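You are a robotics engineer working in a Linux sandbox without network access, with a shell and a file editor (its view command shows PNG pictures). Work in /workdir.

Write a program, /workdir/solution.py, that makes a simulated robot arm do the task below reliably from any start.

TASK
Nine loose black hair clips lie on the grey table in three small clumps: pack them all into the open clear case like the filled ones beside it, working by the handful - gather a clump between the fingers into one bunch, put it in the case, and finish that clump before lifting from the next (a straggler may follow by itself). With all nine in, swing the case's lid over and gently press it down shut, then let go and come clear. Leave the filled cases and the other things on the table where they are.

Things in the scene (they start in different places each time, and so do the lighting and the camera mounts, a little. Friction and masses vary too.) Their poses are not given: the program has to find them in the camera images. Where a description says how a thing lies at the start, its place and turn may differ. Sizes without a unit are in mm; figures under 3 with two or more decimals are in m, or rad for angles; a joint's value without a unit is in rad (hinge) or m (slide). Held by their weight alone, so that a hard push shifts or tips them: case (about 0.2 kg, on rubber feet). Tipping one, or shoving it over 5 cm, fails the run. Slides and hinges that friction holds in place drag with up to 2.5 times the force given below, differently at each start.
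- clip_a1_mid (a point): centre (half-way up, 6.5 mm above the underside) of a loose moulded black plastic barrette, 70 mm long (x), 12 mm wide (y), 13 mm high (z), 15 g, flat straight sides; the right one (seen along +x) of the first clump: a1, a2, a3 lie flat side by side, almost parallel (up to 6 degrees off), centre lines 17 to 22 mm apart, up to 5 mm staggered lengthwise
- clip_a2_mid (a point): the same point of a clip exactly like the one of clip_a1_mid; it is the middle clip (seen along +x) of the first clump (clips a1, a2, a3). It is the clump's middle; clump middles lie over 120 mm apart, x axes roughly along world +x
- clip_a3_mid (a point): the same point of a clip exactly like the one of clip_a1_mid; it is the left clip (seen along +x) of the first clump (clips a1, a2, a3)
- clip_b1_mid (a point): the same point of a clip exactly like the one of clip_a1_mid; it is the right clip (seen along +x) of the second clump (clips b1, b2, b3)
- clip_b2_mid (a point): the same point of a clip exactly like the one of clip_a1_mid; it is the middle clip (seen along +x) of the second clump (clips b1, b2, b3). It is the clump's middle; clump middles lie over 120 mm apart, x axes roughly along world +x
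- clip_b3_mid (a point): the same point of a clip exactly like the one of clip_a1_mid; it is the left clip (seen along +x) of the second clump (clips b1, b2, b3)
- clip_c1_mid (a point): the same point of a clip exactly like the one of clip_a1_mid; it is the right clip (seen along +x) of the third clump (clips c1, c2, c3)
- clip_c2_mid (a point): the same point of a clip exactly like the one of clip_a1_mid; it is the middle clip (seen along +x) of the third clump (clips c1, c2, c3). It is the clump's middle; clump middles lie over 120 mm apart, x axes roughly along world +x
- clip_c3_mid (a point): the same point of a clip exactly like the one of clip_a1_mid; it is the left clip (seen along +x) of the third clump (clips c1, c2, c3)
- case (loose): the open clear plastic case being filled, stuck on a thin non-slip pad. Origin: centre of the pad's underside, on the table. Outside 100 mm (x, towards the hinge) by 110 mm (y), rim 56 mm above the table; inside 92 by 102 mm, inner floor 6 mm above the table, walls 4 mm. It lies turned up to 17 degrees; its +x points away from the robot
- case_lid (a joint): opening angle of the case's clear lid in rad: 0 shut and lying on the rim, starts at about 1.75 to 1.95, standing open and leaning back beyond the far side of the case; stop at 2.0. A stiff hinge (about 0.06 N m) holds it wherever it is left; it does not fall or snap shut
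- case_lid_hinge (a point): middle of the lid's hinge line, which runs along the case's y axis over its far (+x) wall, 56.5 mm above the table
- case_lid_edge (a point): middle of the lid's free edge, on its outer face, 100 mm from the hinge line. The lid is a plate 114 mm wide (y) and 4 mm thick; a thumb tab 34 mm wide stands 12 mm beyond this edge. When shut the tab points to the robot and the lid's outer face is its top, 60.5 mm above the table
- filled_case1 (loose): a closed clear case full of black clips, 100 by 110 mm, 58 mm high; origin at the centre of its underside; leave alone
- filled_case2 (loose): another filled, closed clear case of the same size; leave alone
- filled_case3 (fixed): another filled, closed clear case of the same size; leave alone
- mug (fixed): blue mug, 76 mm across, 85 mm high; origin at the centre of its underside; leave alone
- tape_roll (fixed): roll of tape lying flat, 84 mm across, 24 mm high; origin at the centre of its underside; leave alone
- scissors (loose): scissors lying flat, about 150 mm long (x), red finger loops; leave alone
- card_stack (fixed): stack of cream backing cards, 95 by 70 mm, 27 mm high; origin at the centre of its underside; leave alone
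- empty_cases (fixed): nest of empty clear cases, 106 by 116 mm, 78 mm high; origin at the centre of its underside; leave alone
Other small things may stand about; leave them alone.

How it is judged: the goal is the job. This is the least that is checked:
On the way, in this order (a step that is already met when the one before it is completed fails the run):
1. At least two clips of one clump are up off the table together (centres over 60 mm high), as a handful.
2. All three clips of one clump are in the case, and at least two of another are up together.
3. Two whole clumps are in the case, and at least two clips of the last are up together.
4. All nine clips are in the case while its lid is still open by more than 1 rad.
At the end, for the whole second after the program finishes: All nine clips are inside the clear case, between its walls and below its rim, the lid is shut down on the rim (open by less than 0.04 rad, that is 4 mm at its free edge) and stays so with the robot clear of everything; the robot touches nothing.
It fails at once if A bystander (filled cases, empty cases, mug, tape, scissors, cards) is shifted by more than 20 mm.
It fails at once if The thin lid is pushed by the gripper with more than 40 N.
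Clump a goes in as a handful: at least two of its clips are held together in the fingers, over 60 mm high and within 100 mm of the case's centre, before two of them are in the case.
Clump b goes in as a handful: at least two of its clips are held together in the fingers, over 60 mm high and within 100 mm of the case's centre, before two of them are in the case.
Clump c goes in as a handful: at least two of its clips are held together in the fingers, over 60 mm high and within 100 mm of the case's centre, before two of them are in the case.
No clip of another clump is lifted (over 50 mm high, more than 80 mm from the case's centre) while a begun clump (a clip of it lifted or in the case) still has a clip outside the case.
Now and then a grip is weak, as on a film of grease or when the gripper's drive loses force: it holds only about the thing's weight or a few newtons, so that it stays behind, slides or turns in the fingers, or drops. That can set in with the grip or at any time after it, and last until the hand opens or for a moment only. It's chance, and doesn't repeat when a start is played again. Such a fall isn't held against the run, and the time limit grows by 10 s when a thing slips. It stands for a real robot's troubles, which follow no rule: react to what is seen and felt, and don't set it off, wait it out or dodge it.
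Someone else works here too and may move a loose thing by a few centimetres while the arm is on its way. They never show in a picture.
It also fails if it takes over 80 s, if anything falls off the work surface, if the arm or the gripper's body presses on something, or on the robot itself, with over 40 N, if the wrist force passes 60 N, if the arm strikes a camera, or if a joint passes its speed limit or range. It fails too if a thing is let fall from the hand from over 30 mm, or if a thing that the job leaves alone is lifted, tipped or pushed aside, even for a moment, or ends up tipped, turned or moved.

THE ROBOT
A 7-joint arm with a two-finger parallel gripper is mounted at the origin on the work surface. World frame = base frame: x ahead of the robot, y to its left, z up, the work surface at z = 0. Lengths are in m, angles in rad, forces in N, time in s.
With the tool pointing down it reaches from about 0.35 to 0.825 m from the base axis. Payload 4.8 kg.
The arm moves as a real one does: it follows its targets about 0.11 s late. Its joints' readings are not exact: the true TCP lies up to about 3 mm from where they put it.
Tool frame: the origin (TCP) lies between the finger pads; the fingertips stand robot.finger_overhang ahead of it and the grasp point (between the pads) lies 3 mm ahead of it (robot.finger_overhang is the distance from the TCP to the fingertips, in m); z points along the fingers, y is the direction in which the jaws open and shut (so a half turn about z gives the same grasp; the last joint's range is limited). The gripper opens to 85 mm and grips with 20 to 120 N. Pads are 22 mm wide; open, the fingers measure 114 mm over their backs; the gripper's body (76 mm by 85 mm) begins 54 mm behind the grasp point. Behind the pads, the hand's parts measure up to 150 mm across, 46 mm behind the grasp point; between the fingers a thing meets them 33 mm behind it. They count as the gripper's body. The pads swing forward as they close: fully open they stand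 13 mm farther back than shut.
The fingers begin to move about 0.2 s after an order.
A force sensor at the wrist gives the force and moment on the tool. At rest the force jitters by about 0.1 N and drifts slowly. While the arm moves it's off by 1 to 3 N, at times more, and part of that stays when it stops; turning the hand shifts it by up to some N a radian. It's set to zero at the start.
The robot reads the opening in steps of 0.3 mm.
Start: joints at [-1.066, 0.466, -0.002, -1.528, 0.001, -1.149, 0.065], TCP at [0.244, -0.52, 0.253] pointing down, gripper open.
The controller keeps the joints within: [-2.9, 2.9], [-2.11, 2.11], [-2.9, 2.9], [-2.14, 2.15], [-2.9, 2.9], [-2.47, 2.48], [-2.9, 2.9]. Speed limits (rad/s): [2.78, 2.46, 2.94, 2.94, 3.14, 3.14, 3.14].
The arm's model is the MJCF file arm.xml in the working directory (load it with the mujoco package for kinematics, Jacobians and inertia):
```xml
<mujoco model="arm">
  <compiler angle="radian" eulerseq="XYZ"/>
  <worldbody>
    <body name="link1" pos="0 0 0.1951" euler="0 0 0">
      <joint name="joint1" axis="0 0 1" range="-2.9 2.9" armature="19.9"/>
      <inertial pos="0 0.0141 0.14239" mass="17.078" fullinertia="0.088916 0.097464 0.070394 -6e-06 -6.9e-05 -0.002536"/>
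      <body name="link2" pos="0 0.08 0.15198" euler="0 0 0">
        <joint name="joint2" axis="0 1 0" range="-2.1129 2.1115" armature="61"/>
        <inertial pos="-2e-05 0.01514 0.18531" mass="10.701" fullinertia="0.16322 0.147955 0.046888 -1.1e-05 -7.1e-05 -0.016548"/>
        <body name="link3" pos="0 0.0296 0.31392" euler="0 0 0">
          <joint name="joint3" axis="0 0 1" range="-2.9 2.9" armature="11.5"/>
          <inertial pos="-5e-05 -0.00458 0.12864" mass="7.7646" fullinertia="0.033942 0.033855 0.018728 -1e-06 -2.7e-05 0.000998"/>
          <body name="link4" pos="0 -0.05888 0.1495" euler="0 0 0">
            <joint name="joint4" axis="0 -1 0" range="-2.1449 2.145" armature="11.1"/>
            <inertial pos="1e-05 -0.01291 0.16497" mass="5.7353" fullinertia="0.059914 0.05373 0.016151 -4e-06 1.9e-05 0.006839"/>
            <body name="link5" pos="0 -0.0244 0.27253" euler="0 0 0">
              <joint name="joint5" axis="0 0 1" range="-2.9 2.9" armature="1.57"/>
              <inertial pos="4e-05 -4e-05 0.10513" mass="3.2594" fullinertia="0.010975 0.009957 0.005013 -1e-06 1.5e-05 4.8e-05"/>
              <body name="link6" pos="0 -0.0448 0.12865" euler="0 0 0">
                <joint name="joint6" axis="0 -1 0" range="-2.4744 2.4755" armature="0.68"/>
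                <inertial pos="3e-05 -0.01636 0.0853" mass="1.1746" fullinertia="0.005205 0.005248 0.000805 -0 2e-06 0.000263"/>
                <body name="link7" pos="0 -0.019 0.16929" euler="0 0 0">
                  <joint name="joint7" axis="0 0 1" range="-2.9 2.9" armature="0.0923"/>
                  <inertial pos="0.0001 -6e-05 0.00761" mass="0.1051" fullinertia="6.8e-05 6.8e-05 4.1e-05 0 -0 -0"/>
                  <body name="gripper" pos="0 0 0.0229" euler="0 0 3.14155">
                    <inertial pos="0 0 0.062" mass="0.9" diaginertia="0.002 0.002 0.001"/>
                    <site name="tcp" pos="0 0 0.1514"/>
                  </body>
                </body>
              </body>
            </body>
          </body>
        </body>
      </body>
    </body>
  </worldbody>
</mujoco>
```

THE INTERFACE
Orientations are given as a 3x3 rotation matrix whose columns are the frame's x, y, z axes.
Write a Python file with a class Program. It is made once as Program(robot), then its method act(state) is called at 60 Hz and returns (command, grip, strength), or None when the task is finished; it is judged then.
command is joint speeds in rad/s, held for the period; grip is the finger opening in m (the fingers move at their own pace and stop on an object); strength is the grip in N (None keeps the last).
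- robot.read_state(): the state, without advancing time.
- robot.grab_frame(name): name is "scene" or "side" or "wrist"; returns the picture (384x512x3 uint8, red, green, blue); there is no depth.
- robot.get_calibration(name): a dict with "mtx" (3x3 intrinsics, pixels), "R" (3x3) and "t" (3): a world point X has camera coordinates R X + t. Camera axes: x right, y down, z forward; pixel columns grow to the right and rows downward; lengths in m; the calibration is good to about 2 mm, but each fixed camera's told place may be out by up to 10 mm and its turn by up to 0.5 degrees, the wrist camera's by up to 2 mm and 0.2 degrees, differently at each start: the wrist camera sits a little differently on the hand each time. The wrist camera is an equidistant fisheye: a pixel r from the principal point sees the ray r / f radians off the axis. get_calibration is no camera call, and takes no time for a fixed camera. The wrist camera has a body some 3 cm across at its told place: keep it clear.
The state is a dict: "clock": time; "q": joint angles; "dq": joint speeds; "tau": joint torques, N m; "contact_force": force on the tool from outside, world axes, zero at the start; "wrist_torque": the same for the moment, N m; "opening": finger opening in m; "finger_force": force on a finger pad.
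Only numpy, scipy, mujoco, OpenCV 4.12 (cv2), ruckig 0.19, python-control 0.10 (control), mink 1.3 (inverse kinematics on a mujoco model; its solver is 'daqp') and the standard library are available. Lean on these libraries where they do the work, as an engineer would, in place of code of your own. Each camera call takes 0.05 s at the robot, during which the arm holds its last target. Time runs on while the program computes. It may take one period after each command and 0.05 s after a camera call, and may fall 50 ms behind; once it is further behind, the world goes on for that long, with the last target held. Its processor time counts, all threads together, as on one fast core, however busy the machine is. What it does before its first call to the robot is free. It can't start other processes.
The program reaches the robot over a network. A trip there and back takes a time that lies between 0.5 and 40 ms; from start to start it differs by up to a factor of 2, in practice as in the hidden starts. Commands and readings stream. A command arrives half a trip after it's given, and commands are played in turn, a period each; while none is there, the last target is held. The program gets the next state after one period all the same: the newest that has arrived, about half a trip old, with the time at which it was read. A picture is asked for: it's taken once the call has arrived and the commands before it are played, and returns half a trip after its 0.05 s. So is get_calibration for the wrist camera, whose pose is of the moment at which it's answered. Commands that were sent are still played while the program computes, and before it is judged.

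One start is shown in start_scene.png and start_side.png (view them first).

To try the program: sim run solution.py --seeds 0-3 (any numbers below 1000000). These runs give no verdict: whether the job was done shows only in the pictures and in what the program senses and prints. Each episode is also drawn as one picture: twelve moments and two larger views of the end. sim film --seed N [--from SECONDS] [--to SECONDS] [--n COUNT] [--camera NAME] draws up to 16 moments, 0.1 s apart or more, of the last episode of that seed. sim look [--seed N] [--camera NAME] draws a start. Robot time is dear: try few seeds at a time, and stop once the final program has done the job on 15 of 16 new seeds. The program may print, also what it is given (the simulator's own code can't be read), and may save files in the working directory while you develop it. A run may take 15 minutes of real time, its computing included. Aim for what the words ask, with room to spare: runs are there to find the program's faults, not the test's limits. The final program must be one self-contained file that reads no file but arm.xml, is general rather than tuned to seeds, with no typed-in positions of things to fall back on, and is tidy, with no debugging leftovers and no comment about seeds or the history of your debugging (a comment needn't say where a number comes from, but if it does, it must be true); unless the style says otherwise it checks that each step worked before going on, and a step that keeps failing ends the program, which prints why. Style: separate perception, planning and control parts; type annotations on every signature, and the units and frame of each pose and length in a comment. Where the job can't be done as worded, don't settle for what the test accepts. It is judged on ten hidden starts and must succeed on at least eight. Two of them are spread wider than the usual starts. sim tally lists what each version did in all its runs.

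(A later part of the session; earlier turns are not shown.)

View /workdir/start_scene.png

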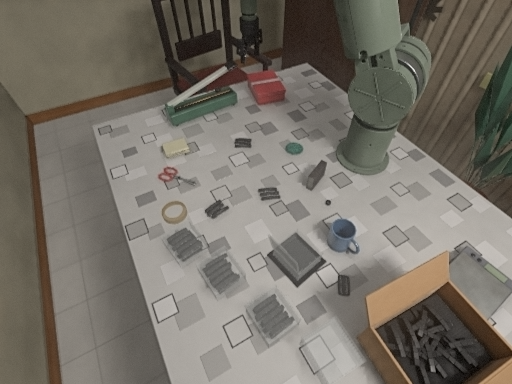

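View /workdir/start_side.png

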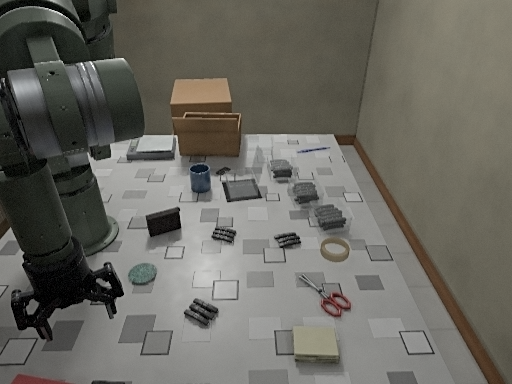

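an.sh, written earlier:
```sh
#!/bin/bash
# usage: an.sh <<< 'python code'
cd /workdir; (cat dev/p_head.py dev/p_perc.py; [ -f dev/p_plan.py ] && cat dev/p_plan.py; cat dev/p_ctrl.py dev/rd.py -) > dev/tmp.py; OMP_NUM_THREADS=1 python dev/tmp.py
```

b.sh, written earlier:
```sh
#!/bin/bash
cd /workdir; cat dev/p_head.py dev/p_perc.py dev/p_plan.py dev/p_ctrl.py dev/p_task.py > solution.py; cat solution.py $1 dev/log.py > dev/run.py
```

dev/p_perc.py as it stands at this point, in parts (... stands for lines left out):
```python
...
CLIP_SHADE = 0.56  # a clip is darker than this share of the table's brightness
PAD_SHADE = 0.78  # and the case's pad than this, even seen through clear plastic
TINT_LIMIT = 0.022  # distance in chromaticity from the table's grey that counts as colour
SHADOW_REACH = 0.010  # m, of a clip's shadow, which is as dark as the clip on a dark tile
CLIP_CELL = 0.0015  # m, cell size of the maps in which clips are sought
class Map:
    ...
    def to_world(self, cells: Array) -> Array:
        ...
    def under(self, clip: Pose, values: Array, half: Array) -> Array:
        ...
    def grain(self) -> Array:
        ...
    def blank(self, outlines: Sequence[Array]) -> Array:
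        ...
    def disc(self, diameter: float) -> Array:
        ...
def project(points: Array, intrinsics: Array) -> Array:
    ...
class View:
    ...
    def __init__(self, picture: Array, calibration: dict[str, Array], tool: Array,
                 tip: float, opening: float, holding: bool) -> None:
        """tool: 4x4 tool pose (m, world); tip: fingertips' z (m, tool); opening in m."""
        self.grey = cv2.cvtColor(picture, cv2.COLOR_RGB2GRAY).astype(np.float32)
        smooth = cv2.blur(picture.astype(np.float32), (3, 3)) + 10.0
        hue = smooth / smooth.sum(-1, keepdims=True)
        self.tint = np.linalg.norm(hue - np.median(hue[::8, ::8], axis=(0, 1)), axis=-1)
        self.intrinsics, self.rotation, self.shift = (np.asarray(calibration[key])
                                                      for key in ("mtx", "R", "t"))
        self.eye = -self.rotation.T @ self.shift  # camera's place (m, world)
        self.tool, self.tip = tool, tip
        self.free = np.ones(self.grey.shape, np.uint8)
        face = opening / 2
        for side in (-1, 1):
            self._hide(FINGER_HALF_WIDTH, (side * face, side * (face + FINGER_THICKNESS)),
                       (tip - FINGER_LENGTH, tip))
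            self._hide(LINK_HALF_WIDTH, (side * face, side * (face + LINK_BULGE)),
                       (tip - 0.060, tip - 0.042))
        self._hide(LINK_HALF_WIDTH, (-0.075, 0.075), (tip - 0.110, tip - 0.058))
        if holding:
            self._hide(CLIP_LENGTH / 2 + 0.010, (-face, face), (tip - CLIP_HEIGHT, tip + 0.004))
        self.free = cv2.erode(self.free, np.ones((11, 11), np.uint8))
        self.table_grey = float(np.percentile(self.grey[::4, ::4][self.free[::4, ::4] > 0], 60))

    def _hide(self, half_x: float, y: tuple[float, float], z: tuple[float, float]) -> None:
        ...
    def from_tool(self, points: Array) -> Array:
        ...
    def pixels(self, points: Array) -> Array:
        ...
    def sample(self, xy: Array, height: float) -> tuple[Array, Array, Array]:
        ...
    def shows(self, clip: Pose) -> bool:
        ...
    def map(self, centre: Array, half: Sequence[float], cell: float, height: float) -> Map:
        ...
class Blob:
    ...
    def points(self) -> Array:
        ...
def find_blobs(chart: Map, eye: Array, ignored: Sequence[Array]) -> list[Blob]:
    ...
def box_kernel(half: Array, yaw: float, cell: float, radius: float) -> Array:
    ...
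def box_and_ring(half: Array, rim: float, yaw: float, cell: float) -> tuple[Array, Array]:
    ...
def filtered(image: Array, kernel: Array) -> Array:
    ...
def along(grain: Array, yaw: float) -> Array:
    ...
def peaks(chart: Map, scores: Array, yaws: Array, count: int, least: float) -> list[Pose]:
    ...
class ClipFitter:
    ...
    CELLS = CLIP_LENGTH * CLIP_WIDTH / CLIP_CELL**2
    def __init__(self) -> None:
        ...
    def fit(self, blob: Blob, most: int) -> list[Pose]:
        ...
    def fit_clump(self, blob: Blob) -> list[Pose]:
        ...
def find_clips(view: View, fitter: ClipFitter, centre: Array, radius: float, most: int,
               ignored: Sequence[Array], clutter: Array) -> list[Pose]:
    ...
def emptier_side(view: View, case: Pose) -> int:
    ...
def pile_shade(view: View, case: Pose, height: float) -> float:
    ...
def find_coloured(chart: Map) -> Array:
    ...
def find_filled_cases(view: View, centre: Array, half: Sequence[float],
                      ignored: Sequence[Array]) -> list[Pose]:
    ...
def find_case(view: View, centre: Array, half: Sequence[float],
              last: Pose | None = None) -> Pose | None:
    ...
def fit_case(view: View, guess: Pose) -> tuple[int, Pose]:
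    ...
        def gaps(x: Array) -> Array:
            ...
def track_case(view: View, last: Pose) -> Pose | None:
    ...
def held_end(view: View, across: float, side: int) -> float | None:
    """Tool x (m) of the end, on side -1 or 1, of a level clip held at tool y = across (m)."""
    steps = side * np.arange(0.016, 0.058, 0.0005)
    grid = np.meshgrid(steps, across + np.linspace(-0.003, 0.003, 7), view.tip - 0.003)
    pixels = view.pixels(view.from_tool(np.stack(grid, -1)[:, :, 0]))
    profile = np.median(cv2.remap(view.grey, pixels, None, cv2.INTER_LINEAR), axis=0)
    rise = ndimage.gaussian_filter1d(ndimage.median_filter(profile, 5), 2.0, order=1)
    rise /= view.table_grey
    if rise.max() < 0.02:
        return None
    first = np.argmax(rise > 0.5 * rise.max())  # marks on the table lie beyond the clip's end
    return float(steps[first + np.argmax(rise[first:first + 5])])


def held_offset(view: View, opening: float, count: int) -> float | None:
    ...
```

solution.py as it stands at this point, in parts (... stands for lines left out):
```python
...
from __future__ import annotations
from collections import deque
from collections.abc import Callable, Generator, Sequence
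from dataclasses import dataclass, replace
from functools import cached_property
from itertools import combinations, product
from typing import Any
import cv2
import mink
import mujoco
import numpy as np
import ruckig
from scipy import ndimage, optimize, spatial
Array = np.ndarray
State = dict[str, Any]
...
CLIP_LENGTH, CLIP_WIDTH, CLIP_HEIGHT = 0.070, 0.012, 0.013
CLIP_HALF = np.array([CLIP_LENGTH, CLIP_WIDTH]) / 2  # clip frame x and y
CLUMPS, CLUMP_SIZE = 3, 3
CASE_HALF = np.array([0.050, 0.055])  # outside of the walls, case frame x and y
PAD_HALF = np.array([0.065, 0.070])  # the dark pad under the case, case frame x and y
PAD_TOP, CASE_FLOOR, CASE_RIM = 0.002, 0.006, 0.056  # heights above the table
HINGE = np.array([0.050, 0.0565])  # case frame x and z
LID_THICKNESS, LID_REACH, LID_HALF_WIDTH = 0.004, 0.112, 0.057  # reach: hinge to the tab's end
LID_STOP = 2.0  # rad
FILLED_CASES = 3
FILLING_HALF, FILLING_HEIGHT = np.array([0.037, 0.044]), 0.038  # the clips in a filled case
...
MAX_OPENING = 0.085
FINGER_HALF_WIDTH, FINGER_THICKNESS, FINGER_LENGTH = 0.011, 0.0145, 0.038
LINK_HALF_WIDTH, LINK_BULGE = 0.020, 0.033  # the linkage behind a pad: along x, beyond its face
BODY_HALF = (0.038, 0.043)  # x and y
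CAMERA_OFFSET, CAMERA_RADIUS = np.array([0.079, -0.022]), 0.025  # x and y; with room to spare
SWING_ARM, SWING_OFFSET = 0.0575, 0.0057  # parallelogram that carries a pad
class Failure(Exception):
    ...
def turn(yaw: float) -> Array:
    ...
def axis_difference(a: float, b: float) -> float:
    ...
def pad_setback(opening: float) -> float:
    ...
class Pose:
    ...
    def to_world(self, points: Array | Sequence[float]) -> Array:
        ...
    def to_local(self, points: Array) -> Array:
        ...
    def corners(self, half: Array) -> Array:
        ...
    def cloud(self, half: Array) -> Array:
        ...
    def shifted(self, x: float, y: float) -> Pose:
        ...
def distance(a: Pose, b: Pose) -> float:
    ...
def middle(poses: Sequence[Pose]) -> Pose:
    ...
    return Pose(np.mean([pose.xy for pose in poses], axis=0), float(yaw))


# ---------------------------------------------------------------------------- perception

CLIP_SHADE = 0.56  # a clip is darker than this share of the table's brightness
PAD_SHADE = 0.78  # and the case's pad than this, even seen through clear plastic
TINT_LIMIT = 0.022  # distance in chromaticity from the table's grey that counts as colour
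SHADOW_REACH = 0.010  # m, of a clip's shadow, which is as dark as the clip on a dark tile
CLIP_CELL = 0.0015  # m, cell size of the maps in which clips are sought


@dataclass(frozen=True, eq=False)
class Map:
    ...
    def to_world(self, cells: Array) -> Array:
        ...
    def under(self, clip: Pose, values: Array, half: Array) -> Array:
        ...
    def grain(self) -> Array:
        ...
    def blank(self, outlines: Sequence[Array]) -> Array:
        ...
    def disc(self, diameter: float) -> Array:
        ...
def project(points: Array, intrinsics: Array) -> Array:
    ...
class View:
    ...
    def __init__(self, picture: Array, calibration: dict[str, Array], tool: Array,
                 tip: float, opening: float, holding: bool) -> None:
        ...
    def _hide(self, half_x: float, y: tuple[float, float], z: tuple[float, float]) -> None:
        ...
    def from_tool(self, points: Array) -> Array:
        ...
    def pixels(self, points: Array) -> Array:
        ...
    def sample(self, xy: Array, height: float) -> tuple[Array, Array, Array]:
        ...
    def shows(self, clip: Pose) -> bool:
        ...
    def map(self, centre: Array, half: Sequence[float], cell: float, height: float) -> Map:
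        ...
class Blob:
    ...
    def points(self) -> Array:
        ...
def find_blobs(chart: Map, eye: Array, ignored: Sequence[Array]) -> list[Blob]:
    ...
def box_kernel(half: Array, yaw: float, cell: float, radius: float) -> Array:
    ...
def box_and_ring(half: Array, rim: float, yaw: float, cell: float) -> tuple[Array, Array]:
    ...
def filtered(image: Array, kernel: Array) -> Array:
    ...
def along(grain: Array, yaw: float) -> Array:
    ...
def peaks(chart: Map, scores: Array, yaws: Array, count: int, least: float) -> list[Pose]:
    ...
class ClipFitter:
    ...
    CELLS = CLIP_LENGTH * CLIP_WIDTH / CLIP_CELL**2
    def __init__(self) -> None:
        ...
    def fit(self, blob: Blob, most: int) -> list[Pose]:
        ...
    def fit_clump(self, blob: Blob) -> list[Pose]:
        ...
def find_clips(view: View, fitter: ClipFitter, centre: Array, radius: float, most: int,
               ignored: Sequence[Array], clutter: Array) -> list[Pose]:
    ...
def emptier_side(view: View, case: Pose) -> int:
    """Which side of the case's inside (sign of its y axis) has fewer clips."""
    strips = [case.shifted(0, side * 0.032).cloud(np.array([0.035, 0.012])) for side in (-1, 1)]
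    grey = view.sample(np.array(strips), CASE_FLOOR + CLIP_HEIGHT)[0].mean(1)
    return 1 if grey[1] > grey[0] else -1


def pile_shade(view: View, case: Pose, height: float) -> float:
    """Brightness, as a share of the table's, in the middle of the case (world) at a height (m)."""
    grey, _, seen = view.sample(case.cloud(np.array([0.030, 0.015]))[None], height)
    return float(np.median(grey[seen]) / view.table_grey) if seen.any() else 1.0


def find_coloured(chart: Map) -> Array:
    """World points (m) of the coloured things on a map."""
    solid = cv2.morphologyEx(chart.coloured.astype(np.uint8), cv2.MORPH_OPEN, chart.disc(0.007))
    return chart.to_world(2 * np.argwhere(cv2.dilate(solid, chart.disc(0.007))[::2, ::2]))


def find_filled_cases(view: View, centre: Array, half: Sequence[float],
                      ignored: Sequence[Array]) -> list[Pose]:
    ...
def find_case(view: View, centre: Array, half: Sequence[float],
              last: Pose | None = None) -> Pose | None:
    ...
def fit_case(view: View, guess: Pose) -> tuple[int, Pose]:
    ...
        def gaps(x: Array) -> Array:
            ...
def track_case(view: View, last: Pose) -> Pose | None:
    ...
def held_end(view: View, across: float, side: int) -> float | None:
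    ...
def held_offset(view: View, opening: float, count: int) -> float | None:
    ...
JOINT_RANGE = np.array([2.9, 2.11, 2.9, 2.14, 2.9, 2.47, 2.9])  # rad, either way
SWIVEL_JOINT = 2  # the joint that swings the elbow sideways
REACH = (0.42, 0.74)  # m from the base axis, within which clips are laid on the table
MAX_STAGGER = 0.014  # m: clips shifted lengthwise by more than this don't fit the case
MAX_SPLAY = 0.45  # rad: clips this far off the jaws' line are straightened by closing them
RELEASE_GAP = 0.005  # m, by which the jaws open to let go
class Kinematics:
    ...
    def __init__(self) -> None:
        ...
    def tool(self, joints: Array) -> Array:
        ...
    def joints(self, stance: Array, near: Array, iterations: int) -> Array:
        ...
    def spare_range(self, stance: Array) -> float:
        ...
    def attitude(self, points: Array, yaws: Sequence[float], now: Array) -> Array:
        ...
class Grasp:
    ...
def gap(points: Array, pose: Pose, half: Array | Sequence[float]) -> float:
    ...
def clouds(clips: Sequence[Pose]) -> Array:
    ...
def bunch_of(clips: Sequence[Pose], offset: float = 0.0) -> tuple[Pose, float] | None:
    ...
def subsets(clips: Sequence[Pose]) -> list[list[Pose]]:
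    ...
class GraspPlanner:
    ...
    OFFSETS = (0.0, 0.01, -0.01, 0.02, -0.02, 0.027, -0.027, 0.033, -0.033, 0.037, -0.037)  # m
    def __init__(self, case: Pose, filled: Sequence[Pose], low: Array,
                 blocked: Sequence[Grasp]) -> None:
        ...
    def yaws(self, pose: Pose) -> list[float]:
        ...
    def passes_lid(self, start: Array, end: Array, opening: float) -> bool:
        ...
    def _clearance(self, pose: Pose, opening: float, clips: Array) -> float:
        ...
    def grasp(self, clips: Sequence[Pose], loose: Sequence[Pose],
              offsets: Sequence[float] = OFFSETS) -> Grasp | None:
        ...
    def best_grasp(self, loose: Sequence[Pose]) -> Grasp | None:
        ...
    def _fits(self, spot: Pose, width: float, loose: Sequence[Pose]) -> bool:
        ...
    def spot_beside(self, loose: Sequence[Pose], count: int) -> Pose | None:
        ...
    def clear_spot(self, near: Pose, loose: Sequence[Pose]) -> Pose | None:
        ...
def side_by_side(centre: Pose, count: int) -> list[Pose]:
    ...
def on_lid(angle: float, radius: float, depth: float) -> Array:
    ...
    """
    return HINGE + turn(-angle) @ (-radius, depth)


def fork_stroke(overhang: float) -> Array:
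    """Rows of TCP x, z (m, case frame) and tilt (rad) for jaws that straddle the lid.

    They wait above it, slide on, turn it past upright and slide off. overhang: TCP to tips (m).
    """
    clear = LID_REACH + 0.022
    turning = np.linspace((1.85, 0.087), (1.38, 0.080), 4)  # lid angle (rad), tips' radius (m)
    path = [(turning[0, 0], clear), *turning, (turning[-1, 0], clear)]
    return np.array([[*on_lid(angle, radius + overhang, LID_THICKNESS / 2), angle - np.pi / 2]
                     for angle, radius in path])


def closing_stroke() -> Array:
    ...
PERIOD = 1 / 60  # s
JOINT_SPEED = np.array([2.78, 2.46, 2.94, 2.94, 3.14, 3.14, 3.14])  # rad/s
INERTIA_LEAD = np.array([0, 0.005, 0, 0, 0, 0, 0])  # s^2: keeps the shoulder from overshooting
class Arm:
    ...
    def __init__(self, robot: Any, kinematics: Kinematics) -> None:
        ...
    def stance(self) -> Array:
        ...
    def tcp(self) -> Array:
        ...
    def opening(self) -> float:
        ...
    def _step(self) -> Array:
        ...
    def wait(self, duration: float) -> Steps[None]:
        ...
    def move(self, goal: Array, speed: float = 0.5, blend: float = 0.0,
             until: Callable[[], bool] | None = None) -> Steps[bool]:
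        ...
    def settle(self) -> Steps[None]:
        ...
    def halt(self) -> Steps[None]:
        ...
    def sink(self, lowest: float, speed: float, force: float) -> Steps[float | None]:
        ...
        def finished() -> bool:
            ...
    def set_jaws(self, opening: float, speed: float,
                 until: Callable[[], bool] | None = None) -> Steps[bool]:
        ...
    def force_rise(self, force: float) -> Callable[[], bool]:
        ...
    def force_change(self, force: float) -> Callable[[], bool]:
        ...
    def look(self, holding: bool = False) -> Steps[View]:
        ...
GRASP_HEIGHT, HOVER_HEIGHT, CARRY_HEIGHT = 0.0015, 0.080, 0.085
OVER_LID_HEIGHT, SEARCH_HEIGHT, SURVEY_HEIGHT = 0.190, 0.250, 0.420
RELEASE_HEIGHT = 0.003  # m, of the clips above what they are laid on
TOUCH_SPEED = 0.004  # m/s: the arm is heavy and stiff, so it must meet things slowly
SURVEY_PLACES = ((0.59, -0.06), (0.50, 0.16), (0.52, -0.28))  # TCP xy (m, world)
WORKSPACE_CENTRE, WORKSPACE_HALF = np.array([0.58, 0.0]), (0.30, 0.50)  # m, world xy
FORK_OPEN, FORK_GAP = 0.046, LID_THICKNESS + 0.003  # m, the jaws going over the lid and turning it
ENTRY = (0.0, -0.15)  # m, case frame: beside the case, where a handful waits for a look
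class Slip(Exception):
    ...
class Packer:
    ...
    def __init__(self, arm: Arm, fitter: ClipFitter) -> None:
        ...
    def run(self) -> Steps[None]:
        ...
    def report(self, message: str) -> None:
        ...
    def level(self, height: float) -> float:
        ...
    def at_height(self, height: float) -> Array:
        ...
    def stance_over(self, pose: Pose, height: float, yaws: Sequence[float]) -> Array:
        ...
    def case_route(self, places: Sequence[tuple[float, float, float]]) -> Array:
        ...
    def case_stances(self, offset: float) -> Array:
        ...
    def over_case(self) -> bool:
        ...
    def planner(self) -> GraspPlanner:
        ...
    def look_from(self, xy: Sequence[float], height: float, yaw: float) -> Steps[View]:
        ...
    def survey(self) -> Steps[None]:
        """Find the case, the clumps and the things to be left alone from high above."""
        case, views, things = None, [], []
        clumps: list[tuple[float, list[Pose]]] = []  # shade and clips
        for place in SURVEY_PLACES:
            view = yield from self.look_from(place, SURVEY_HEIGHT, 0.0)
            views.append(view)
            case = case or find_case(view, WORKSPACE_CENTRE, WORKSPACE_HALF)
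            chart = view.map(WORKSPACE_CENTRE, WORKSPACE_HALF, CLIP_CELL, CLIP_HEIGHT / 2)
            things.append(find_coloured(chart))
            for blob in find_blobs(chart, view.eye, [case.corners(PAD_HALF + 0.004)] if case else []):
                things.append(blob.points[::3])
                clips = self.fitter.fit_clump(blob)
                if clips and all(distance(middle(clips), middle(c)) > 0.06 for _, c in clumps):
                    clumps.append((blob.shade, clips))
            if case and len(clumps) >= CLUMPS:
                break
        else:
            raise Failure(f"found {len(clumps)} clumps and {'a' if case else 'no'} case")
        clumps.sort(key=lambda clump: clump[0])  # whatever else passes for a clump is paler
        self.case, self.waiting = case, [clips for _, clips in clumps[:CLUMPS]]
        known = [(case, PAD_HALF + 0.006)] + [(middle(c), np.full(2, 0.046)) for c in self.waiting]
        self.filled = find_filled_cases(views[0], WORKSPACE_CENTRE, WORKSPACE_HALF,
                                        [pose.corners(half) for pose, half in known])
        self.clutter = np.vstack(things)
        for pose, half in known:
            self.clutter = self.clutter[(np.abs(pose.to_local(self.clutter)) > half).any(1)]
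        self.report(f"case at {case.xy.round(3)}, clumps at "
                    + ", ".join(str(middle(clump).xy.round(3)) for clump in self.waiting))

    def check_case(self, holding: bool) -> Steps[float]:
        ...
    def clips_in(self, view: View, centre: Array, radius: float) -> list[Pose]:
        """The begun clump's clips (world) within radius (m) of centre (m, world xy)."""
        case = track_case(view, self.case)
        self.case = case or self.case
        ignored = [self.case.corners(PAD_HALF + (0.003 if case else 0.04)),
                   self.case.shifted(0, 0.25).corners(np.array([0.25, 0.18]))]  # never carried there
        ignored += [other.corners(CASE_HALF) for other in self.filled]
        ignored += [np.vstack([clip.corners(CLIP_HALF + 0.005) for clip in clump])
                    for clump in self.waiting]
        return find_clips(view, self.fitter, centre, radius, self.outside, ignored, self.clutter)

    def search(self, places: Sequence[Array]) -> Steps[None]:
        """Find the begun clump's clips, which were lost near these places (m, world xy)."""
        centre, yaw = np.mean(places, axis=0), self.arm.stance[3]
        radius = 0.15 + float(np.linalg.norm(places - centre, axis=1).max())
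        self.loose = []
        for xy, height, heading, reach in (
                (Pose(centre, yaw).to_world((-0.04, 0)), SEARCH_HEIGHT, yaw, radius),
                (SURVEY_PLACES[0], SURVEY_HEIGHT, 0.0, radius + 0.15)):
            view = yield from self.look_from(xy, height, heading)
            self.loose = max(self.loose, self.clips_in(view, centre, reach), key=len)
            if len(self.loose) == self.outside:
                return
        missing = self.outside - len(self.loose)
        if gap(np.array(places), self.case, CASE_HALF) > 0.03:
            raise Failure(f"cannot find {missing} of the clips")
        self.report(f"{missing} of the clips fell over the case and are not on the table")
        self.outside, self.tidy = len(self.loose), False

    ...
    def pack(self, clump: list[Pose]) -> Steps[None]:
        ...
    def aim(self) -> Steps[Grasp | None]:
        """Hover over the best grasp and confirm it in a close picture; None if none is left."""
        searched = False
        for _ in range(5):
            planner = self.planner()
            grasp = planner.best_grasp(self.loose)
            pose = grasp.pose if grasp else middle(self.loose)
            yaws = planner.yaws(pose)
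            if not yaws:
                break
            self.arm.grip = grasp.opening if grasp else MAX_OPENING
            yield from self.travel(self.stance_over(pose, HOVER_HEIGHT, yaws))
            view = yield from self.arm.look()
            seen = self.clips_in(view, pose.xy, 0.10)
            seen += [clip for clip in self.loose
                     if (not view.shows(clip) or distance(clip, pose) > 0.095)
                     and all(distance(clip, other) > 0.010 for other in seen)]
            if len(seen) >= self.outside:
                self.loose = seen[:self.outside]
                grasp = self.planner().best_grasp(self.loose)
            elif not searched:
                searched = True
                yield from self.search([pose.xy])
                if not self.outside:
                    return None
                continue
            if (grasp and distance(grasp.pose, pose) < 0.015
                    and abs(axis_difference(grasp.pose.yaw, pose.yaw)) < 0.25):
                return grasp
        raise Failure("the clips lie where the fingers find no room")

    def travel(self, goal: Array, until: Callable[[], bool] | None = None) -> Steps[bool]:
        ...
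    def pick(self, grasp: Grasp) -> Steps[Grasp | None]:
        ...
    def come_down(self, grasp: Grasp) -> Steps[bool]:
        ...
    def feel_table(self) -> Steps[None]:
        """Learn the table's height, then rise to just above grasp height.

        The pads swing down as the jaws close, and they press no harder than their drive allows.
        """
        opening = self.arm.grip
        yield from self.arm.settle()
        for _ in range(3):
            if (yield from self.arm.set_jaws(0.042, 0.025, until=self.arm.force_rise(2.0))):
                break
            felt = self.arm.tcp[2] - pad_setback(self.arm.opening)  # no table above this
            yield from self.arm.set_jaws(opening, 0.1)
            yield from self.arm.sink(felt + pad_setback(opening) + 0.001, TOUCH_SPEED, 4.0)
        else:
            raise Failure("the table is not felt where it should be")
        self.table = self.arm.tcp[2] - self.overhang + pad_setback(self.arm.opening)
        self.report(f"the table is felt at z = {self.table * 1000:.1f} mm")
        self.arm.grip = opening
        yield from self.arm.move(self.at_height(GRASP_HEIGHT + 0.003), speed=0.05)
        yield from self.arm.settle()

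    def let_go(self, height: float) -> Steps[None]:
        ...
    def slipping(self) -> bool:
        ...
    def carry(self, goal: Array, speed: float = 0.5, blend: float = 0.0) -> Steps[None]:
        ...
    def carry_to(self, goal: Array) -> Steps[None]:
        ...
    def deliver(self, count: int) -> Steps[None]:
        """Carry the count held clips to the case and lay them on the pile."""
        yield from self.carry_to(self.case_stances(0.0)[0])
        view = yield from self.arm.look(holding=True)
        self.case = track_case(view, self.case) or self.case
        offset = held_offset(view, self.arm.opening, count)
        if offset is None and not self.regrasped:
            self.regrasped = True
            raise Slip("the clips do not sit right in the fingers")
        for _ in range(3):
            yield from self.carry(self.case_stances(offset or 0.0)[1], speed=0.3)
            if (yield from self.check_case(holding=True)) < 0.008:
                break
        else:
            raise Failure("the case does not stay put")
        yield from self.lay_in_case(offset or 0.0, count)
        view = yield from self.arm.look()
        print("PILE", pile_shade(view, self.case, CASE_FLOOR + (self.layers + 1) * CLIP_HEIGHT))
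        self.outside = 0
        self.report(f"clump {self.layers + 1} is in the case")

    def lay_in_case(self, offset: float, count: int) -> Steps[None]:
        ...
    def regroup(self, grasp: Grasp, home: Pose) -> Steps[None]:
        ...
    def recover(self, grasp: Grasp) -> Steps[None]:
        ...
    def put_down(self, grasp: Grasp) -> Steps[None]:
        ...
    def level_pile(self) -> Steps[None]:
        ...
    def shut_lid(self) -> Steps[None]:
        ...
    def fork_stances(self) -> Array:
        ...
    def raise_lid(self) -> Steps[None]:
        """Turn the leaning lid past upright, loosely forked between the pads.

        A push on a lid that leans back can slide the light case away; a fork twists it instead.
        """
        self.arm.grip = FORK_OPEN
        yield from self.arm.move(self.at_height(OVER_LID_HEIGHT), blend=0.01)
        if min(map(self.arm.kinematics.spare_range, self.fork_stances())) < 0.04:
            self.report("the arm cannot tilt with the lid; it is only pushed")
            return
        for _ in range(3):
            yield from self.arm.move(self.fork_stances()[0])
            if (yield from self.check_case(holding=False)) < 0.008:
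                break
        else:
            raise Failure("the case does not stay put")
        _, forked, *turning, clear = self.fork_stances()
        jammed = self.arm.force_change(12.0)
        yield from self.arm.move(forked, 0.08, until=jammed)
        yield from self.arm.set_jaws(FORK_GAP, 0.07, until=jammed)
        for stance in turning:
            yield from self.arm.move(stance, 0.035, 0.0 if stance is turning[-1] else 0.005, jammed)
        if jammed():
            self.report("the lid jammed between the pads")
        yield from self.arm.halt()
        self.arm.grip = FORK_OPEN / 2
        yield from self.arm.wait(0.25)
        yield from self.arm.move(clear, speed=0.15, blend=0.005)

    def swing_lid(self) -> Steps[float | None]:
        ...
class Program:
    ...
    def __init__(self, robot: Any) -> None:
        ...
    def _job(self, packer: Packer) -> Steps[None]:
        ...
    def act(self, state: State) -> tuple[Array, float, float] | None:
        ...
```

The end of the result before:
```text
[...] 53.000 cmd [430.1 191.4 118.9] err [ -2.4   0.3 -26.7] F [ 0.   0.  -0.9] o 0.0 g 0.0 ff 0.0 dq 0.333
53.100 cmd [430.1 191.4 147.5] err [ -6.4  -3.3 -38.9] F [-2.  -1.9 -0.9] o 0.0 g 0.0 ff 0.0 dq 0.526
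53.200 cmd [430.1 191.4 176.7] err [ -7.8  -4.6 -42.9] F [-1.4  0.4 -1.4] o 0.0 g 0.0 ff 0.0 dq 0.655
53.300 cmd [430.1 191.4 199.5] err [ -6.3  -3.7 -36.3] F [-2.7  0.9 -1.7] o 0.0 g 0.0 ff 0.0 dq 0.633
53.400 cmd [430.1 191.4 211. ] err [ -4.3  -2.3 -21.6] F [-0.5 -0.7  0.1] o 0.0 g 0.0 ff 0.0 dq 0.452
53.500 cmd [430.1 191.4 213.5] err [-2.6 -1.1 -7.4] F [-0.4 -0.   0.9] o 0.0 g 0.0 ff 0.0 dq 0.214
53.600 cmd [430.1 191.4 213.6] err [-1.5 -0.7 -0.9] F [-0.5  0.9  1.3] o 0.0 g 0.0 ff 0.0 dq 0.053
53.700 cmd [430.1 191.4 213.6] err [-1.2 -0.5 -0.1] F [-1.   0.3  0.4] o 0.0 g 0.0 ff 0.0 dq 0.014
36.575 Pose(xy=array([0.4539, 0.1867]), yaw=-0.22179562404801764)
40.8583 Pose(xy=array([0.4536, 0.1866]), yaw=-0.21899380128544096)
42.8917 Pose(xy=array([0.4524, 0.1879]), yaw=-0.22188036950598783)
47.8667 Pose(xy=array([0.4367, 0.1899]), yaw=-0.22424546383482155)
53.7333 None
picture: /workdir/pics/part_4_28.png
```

```bash
cd /workdir && python - <<'E'
exec(open('dev/ed.py').read())
p='dev/p_plan.py'; s=open(p).read()
s=sub(s,"They wait above it, slide on, turn it past upright and slide off. overhang: TCP to tips (m).","They wait above it, slide onto it and turn it past upright. overhang: TCP to fingertips (m).")
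s=sub(s,"    clear = LID_REACH + 0.022\n","")
s=sub(s,"[(turning[0, 0], clear), *turning, (turning[-1, 0], clear)]","[(turning[0, 0], LID_REACH + 0.022), *turning]")
open(p,'w').write(s)
p='dev/p_task.py'; s=open(p).read()
s=sub(s,"_, forked, *turning, clear = ","_, forked, *turning = ")
s=sub(s,"force_change(12.0)","force_change(20.0)")
s=sub(s,'''        if jammed():
            self.report("the lid jammed between the pads")
        yield from self.arm.halt()
        self.arm.grip = FORK_OPEN / 2
        yield from self.arm.wait(0.25)
        yield from self.arm.move(clear, speed=0.15, blend=0.005)
''','''        if jammed():
            self.report("the lid jammed between the pads; it is pushed from there")
        self.arm.grip = FORK_OPEN
        yield from self.arm.halt()
        yield from self.arm.wait(0.25)
        yield from self.arm.move(self.at_height(OVER_LID_HEIGHT), speed=0.2, blend=0.005)
''')
s=sub(s,'''        view = yield from self.arm.look()
        print("PILE", pile_shade(view, self.case, CASE_FLOOR + (self.layers + 1) * CLIP_HEIGHT))
''','''        pile = CASE_FLOOR + (self.layers + 1) * CLIP_HEIGHT
        if not shows_pile((yield from self.arm.look()), self.case, pile):
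            raise Slip("the clips are not seen in the case")
''')
s=sub(s,'''self.report(f"{missing} of the clips fell over the case and are not on the table")''','''self.report(f"{missing} of the clips fell above the case and, not being seen on the table, "
                    "are taken to be in it")''')
s=sub(s,'''            for blob in find_blobs(chart, view.eye, [case.corners(PAD_HALF + 0.004)] if case else []):
''','''            pad = [case.corners(PAD_HALF + 0.004)] if case else []
            for blob in find_blobs(chart, view.eye, pad):
''')
s=sub(s,'''        ignored = [self.case.corners(PAD_HALF + (0.003 if case else 0.04)),
                   self.case.shifted(0, 0.25).corners(np.array([0.25, 0.18]))]  # never carried there
''','''        beyond = self.case.shifted(0, 0.25).corners(np.array([0.25, 0.18]))  # no clip gets there
        ignored = [beyond, self.case.corners(PAD_HALF + (0.003 if case else 0.04))]
''')
s=sub(s,'''        for _ in range(3):
            yield from self.carry(self.case_stances(offset or 0.0)[1], speed=0.3)''','''        for _ in range(3):
            yield from self.carry(self.case_stances(offset or 0.0)[1], speed=0.3)''')
open(p,'w').write(s)
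p='dev/p_perc.py'; s=open(p).read()
s=between(s,'def pile_shade(','def find_coloured(','''def shows_pile(view: View, case: Pose, height: float) -> bool:
    """Whether clips are seen at a height (m) in the middle of the case (world)."""
    grey, _, seen = view.sample(case.cloud(np.array([0.030, 0.015]))[None], height)
    return bool(seen.any() and np.median(grey[seen]) < PILE_SHADE * view.table_grey)


''')
s=sub(s,"TINT_LIMIT =","PILE_SHADE = 0.50  # clips in the case are darker than this, and its floor is paler\nTINT_LIMIT =")
open(p,'w').write(s)
E
dev/b.sh; grep -n "def shows_pile" -A8 solution.py; dev/an.sh <<'E'
def sh(v,c,h):
    g,_,s=v.sample(c.cloud(np.array([.03,.015]))[None],h); return np.median(g[s])/v.table_grey if s.any() else np.nan
for k in recent(26):
    S,T=load(k); out=[]
    for l in S[1:]:
        v=mkview(l); 
        if l['st']['finger_force']>5 and l['st']['opening']>.01:
            c=find_case(v,np.array([.52,.17]),(.2,.25))
            if c and np.linalg.norm(v.tool[:2,3]-c.xy)<.03:
                v=mkview(l,False); g,_,s=v.sample(c.shifted(-.02,.032).cloud(np.array([.015,.006]))[None],.006);g2,_,s2=v.sample(c.shifted(-.02,-.032).cloud(np.array([.015,.006]))[None],.006)
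                g3,_,s3=v.sample(c.shifted(-.025,0).cloud(np.array([.008,.015]))[None],.019+0*len(out))
                out.append('%.2f'%(np.median(g3)/v.table_grey))
    print(k,out)
E
```

```text
392:def shows_pile(view: View, case: Pose, height: float) -> bool:
393-    """Whether clips are seen at a height (m) in the middle of the case (world)."""
394-    grey, _, seen = view.sample(case.cloud(np.array([0.030, 0.015]))[None], height)
395-    return bool(seen.any() and np.median(grey[seen]) < PILE_SHADE * view.table_grey)
396-
397-
398-def find_coloured(chart: Map) -> Array:
399-    """World points (m) of the coloured things on a map."""
400-    solid = cv2.morphologyEx(chart.coloured.astype(np.uint8), cv2.MORPH_OPEN, chart.disc(0.007))
0.4511 ['0.61', '0.39', '0.38']
0.4041 ['0.62']
0.4360 ['0.57', '0.36', '0.39']
0.4462 ['0.73', '0.53', '0.51']
0.4296 ['0.64', '0.41', '0.44']
0.4724 ['0.59', '0.34', '0.31']
0.4524 ['0.66', '0.39']
0.4637 ['0.58', '0.37', '0.36']
0.4286 []
0.4059 ['0.56', '0.33', '0.32']
0.4659 ['0.58', '0.33', '0.33']
0.4587 ['0.60', '0.38', '0.38']
0.4398 ['0.61', '0.43', '0.36']
0.4518 ['0.61', '0.40', '0.36']
0.4298 ['0.60', '0.35', '0.36']
0.4266 ['0.59', '0.36', '0.38']
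0.4150 []
0.4308 ['0.59', '0.44', '0.42']
0.4439 ['0.55', '0.33', '0.33']
0.4504 ['0.66', '0.44']
0.4215 []
0.4585 []
0.4352 []
0.4459 ['0.39']
0.4381 ['0.65', '0.41', '0.43']
0.4115 ['0.73', '0.47', '0.45']
```

```bash
cd /workdir && python - <<'E'
exec(open('dev/ed.py').read())
p='dev/p_perc.py'; s=open(p).read()
s=between(s,'def shows_pile(','def find_coloured(','''def shows_pile(view: View, case: Pose, height: float) -> bool:
    """Whether clips are seen at a height (m) in the middle of the case (world)."""
    pile, _, seen = view.sample(case.cloud(np.array([0.030, 0.015]))[None], height)
    floor, _, open_ = view.sample(case.cloud(CASE_HALF - 0.010)[None], CASE_FLOOR)
    return bool(seen.any() and np.median(pile[seen]) < PILE_SHADE * np.percentile(floor[open_], 85))


'''.replace('open_','bare'))
s=sub(s,"PILE_SHADE = 0.50  # clips in the case are darker than this, and its floor is paler\n","PILE_SHADE = 0.85  # clips in the case are darker than this share of its floor's brightness\n")
s=sub(s,'''        self.table_grey = float(np.percentile(self.grey[::4, ::4][self.free[::4, ::4] > 0], 60))
''','')
s=sub(s,"rise /= view.table_grey","rise /= np.percentile(view.grey[view.free > 0], 60)")
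s=sub(s,"np.percentile(floor[bare], 85))","np.percentile(floor[bare], 85))")
s=sub(s,'''    return bool(seen.any() and np.median(pile[seen]) < PILE_SHADE * np.percentile(floor[bare], 85))''','''    if not (seen.any() and bare.any()):
        return False
    return bool(np.median(pile[seen]) < PILE_SHADE * np.percentile(floor[bare], 85))''')
open(p,'w').write(s)
E
dev/b.sh; dev/an.sh <<'E'
def sh(v,c,h):
    g,_,s=v.sample(c.cloud(np.array([.03,.015]))[None],h); f,_,b=v.sample(c.cloud(CASE_HALF-.01)[None],.006); return np.median(g[s])/np.percentile(f[b],85)
for k in recent(24):
    S,T=load(k); out=[]
    for l in S[1:]:
        v=mkview(l); c=find_case(v,np.array([.52,.17]),(.2,.25))
        if c and np.linalg.norm(v.tool[:2,3]-c.xy)<.03 and v.tool[2,3]<.13:
            if l['st']['finger_force']>5:
                v=mkview(l,False); g,_,s=v.sample(c.shifted(-.025,0).cloud(np.array([.008,.015]))[None],.019); f,_,b=v.sample(c.cloud(CASE_HALF-.01)[None],.006)
                out.append('h%.2f'%(np.median(g)/np.percentile(f[b],85)))
            else: out.append('%.2f'%sh(v,c,.03))
    print(k,out)
E
sim run dev/run.py --seeds 28; sim film --seed 28 --from 42 --n 16 --camera wrist
```

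```text
0.4360 ['h0.98', 'h0.64', 'h0.69']
0.4462 ['h0.99', 'h0.72', 'h0.69']
0.4296 ['h0.98', 'h0.63', 'h0.70']
0.4724 ['h1.00', 'h0.57', 'h0.53']
0.4524 ['h0.96', 'h0.59']
0.4637 ['h0.99', 'h0.65', 'h0.63']
0.4286 []
0.4059 ['h0.98', 'h0.59', 'h0.56']
0.4659 ['h0.99', 'h0.57', 'h0.57']
0.4587 ['h0.99', 'h0.64', 'h0.65']
0.4398 ['h0.98', 'h0.70', 'h0.60']
0.4518 ['h0.98', 'h0.66', 'h0.60']
0.4298 ['h0.97', 'h0.59', 'h0.61']
0.4266 ['h0.98', 'h0.60', 'h0.66']
0.4150 ['0.36']
0.4308 ['h0.99', 'h0.76', 'h0.75', '0.62']
0.4439 ['h0.99', 'h0.60', 'h0.61']
0.4504 ['h0.98', 'h0.70']
0.4215 []
0.4585 []
0.4352 []
0.4459 ['h0.64', '0.44']
0.4381 ['h0.99', '0.63', 'h0.64', '0.64', 'h0.66', '0.62']
0.4115 ['h0.98', '0.61', 'h0.65', '0.61', 'h0.63', '0.58']
seed 28: ran (55.36 s, 1.87 s of it while the program computed)
  peaks (forces smoothed over 0.04 s; joint_speed as a share of its limit): {'wrist_N': 47.02, 'joint_speed': 0.79}
  printed:
    data/log_0.4115.pkl
      1.6 s: case at [0.453 0.188], clumps at [0.519 0.015], [ 0.666 -0.101], [ 0.465 -0.117]
      7.3 s: the table is felt at z = 1.6 mm
     17.0 s: clump 1 is in the case
     29.4 s: clump 2 is in the case
     41.0 s: clump 3 is in the case
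     45.7 s: the lid jammed between the pads; it is pushed from there
     53.8 s: the lid came to rest 0.2 mm above its shut height
     54.0 s: all clips are packed and the lid is shut
seed 28 drawn, picture: /workdir/pics/film_40_28.png
1 run
picture: /workdir/pics/part_5_28.png
```

```bash
cd /workdir && dev/an.sh <<'E'
S,T=load()
for st,q,x,g in T[::2]:
    if 44.6<st['clock']<46.5:
        M=KIN.tool(st['q']); c=Pose(np.array([.4535,.1868]),-.221); l=c.to_local(M[:2,3]); tz=M[:3,2]
        d=np.array([l[0],M[2,3]-.0016])-HINGE
        print('%.2f'%st['clock'],'r %.1f ang %.3f tilt %.3f cmdtilt %.3f y %.1f'%(np.linalg.norm(d)*1e3-22,np.arctan2(d[0]-.002,d[1]),np.arctan2(-(turn(.221)@tz[:2])[0],-tz[2]),x[5],l[1]*1e3),st['contact_force'].round(1),'o %.1f ff %.1f'%(st['opening']*1e3,st['finger_force']))
for l in S[-5:]:
    c=find_case(mkview(l),np.array([.45,.19]),(.15,.15)); print(l['st']['clock'],c)
E
```

View /workdir/pics/part_5_28.png

```text
44.62 r 85.8 ang 0.264 tilt 0.280 cmdtilt 0.279 y 0.7 [ 0.9  0.5 -0.3] o 9.1 ff 0.5
44.66 r 85.8 ang 0.264 tilt 0.280 cmdtilt 0.279 y 0.7 [ 0.7  0.6 -0.7] o 7.2 ff 0.4
44.69 r 85.8 ang 0.264 tilt 0.280 cmdtilt 0.279 y 0.7 [ 0.9  0.5 -0.5] o 6.9 ff 0.5
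44.73 r 85.8 ang 0.264 tilt 0.280 cmdtilt 0.279 y 0.7 [ 0.8  0.4 -0.5] o 6.9 ff 0.5
44.76 r 85.8 ang 0.264 tilt 0.280 cmdtilt 0.279 y 0.7 [ 0.9  0.4 -0.7] o 6.9 ff 0.5
44.79 r 85.8 ang 0.264 tilt 0.280 cmdtilt 0.279 y 0.7 [ 0.8  0.4 -0.5] o 6.9 ff 0.5
44.83 r 85.8 ang 0.264 tilt 0.280 cmdtilt 0.277 y 0.7 [ 0.9  0.4 -0.6] o 6.9 ff 0.5
44.86 r 85.9 ang 0.264 tilt 0.280 cmdtilt 0.274 y 0.8 [ 0.4  0.4 -1.1] o 6.9 ff 0.4
44.89 r 86.4 ang 0.267 tilt 0.279 cmdtilt 0.270 y 0.9 [ 0.1 -0.6 -0.5] o 6.9 ff 0.4
44.92 r 87.3 ang 0.273 tilt 0.275 cmdtilt 0.263 y 1.6 [ 0.4 -0.7 -0.3] o 6.9 ff 0.4
44.96 r 88.3 ang 0.280 tilt 0.270 cmdtilt 0.254 y 2.6 [ 0.9 -0.6 -0.9] o 6.9 ff 0.4
44.99 r 89.0 ang 0.281 tilt 0.264 cmdtilt 0.244 y 3.6 [ 1.2 -0.2  0.6] o 6.9 ff 0.1
45.02 r 89.3 ang 0.277 tilt 0.258 cmdtilt 0.231 y 4.5 [ 1.8 -0.  -1.1] o 6.9 ff 0.5
45.06 r 89.0 ang 0.268 tilt 0.251 cmdtilt 0.218 y 5.4 [ 2.4 -1.1 -0.5] o 6.9 ff 0.6
45.09 r 88.4 ang 0.257 tilt 0.242 cmdtilt 0.204 y 5.8 [ 1.  -0.4  1.1] o 6.9 ff 0.6
45.12 r 87.9 ang 0.246 tilt 0.232 cmdtilt 0.191 y 5.6 [1.  0.8 1.9] o 6.9 ff 0.6
45.16 r 87.3 ang 0.234 tilt 0.221 cmdtilt 0.177 y 5.2 [0.8 0.5 1.7] o 6.9 ff 0.6
45.19 r 86.7 ang 0.223 tilt 0.209 cmdtilt 0.164 y 4.9 [1.6 0.7 0.5] o 6.9 ff 0.6
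45.23 r 86.2 ang 0.211 tilt 0.196 cmdtilt 0.153 y 4.8 [2.3 0.1 4.2] o 6.9 ff 2.3
45.26 r 85.9 ang 0.199 tilt 0.183 cmdtilt 0.143 y 4.7 [ 3.9 -0.1  7.6] o 6.9 ff 4.6
45.29 r 85.8 ang 0.188 tilt 0.171 cmdtilt 0.135 y 4.7 [ 4.6  0.3 10.2] o 6.9 ff 5.6
45.33 r 85.8 ang 0.176 tilt 0.159 cmdtilt 0.127 y 4.7 [ 4.5 -0.9 10.2] o 6.9 ff 6.1
45.36 r 86.0 ang 0.165 tilt 0.148 cmdtilt 0.121 y 4.7 [ 3.7 -1.7 10.2] o 6.9 ff 5.8
45.39 r 86.2 ang 0.153 tilt 0.139 cmdtilt 0.115 y 4.8 [ 2.1 -1.6  8.5] o 6.9 ff 4.9
45.42 r 86.5 ang 0.141 tilt 0.130 cmdtilt 0.109 y 4.9 [ 0.8 -0.8  4.2] o 6.9 ff 3.8
45.46 r 86.8 ang 0.130 tilt 0.123 cmdtilt 0.103 y 5.0 [-0.3  0.  -0.2] o 6.9 ff 3.1
45.49 r 87.2 ang 0.121 tilt 0.116 cmdtilt 0.095 y 5.2 [-0.3 -0.6 -0.5] o 6.9 ff 3.1
45.52 r 87.4 ang 0.114 tilt 0.109 cmdtilt 0.086 y 5.4 [ 0.7 -1.  -0.2] o 6.9 ff 3.5
45.56 r 87.7 ang 0.108 tilt 0.102 cmdtilt 0.075 y 5.5 [ 0.6 -0.5 -0.5] o 6.9 ff 4.2
45.59 r 87.8 ang 0.103 tilt 0.093 cmdtilt 0.063 y 5.6 [-0.4 -0.3 -1. ] o 6.9 ff 5.2
45.62 r 87.8 ang 0.099 tilt 0.084 cmdtilt 0.050 y 5.6 [-1.1  0.2 -0.7] o 6.9 ff 6.3
45.66 r 87.6 ang 0.094 tilt 0.074 cmdtilt 0.037 y 5.6 [-0.2  0.6 -0.6] o 6.9 ff 7.0
45.69 r 87.1 ang 0.089 tilt 0.063 cmdtilt 0.024 y 5.6 [2.  0.2 9.5] o 6.9 ff 9.6
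45.73 r 86.7 ang 0.085 tilt 0.051 cmdtilt 0.011 y 5.5 [ 5.2  0.7 27.9] o 6.9 ff 14.7
45.76 r 86.5 ang 0.082 tilt 0.037 cmdtilt -0.001 y 5.5 [ 8.4  0.9 38.5] o 6.9 ff 19.7
45.79 r 86.5 ang 0.078 tilt 0.023 cmdtilt -0.011 y 5.4 [ 8.4  1.8 43.6] o 6.9 ff 23.4
45.83 r 86.6 ang 0.070 tilt 0.010 cmdtilt -0.019 y 5.4 [ 7.7  1.6 47.9] o 6.9 ff 25.8
45.86 r 86.6 ang 0.061 tilt -0.002 cmdtilt -0.026 y 5.5 [ 7.6  1.8 49.8] o 6.9 ff 27.0
45.89 r 86.5 ang 0.048 tilt -0.012 cmdtilt -0.030 y 5.4 [ 3.7  2.1 34.5] o 6.9 ff 25.5
45.92 r 86.5 ang 0.033 tilt -0.020 cmdtilt -0.032 y 5.3 [ 5.6  2.4 43.2] o 6.9 ff 24.4
45.96 r 85.9 ang 0.014 tilt -0.025 cmdtilt -0.034 y 4.9 [ 0.4  0.9 -1.1] o 10.6 ff 0.6
45.99 r 85.5 ang -0.005 tilt -0.028 cmdtilt -0.034 y 4.4 [-0.7  0.3  0.3] o 15.4 ff 0.0
46.02 r 85.1 ang -0.020 tilt -0.031 cmdtilt -0.034 y 4.0 [-0.6  1.2  0.8] o 20.5 ff 0.0
46.06 r 85.0 ang -0.027 tilt -0.032 cmdtilt -0.034 y 3.5 [-1.4  0.6  0.2] o 25.4 ff 0.0
46.09 r 85.0 ang -0.028 tilt -0.034 cmdtilt -0.034 y 3.2 [-1.4  0.9  0.2] o 30.5 ff 0.0
46.12 r 85.2 ang -0.024 tilt -0.035 cmdtilt -0.034 y 2.9 [-0.5  0.6  0.6] o 35.3 ff 0.0
46.16 r 85.2 ang -0.021 tilt -0.036 cmdtilt -0.034 y 2.7 [-0.5  0.7  0. ] o 40.5 ff 0.0
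46.19 r 85.3 ang -0.019 tilt -0.037 cmdtilt -0.034 y 2.6 [-0.2  0.3  0. ] o 45.0 ff 0.0
46.23 r 85.3 ang -0.017 tilt -0.037 cmdtilt -0.034 y 2.5 [-0.2  0.4  0.2] o 45.9 ff 0.0
46.26 r 85.3 ang -0.017 tilt -0.037 cmdtilt -0.034 y 2.4 [-0.4  0.2  0.3] o 45.9 ff 0.0
46.29 r 85.3 ang -0.016 tilt -0.038 cmdtilt -0.034 y 2.3 [-0.3  0.   0.2] o 45.9 ff 0.0
46.33 r 85.3 ang -0.015 tilt -0.038 cmdtilt -0.034 y 2.2 [-0.1  0.2  0.2] o 45.9 ff 0.0
46.36 r 85.1 ang -0.015 tilt -0.038 cmdtilt -0.034 y 2.1 [-0.2  0.3  0.1] o 45.9 ff 0.0
46.39 r 85.0 ang -0.015 tilt -0.038 cmdtilt -0.034 y 2.0 [-0.2  0.4 -0.1] o 45.9 ff 0.0
46.42 r 85.0 ang -0.015 tilt -0.038 cmdtilt -0.034 y 1.9 [-0.4  0.4  0.1] o 45.9 ff 0.0
46.46 r 85.0 ang -0.014 tilt -0.038 cmdtilt -0.034 y 1.8 [-0.3  0.5 -0.1] o 45.9 ff 0.0
46.49 r 85.1 ang -0.013 tilt -0.038 cmdtilt -0.034 y 1.7 [-0.5  0.5 -0.6] o 45.9 ff 0.0
36.75 Pose(xy=array([0.4539, 0.1867]), yaw=-0.22021182193186772)
41.0167 Pose(xy=array([0.4537, 0.1863]), yaw=-0.21953451458449239)
43.05 Pose(xy=array([0.4524, 0.1878]), yaw=-0.22128205016883115)
48.175 Pose(xy=array([0.4387, 0.1916]), yaw=-0.21025223216268285)
54.0083 None
```

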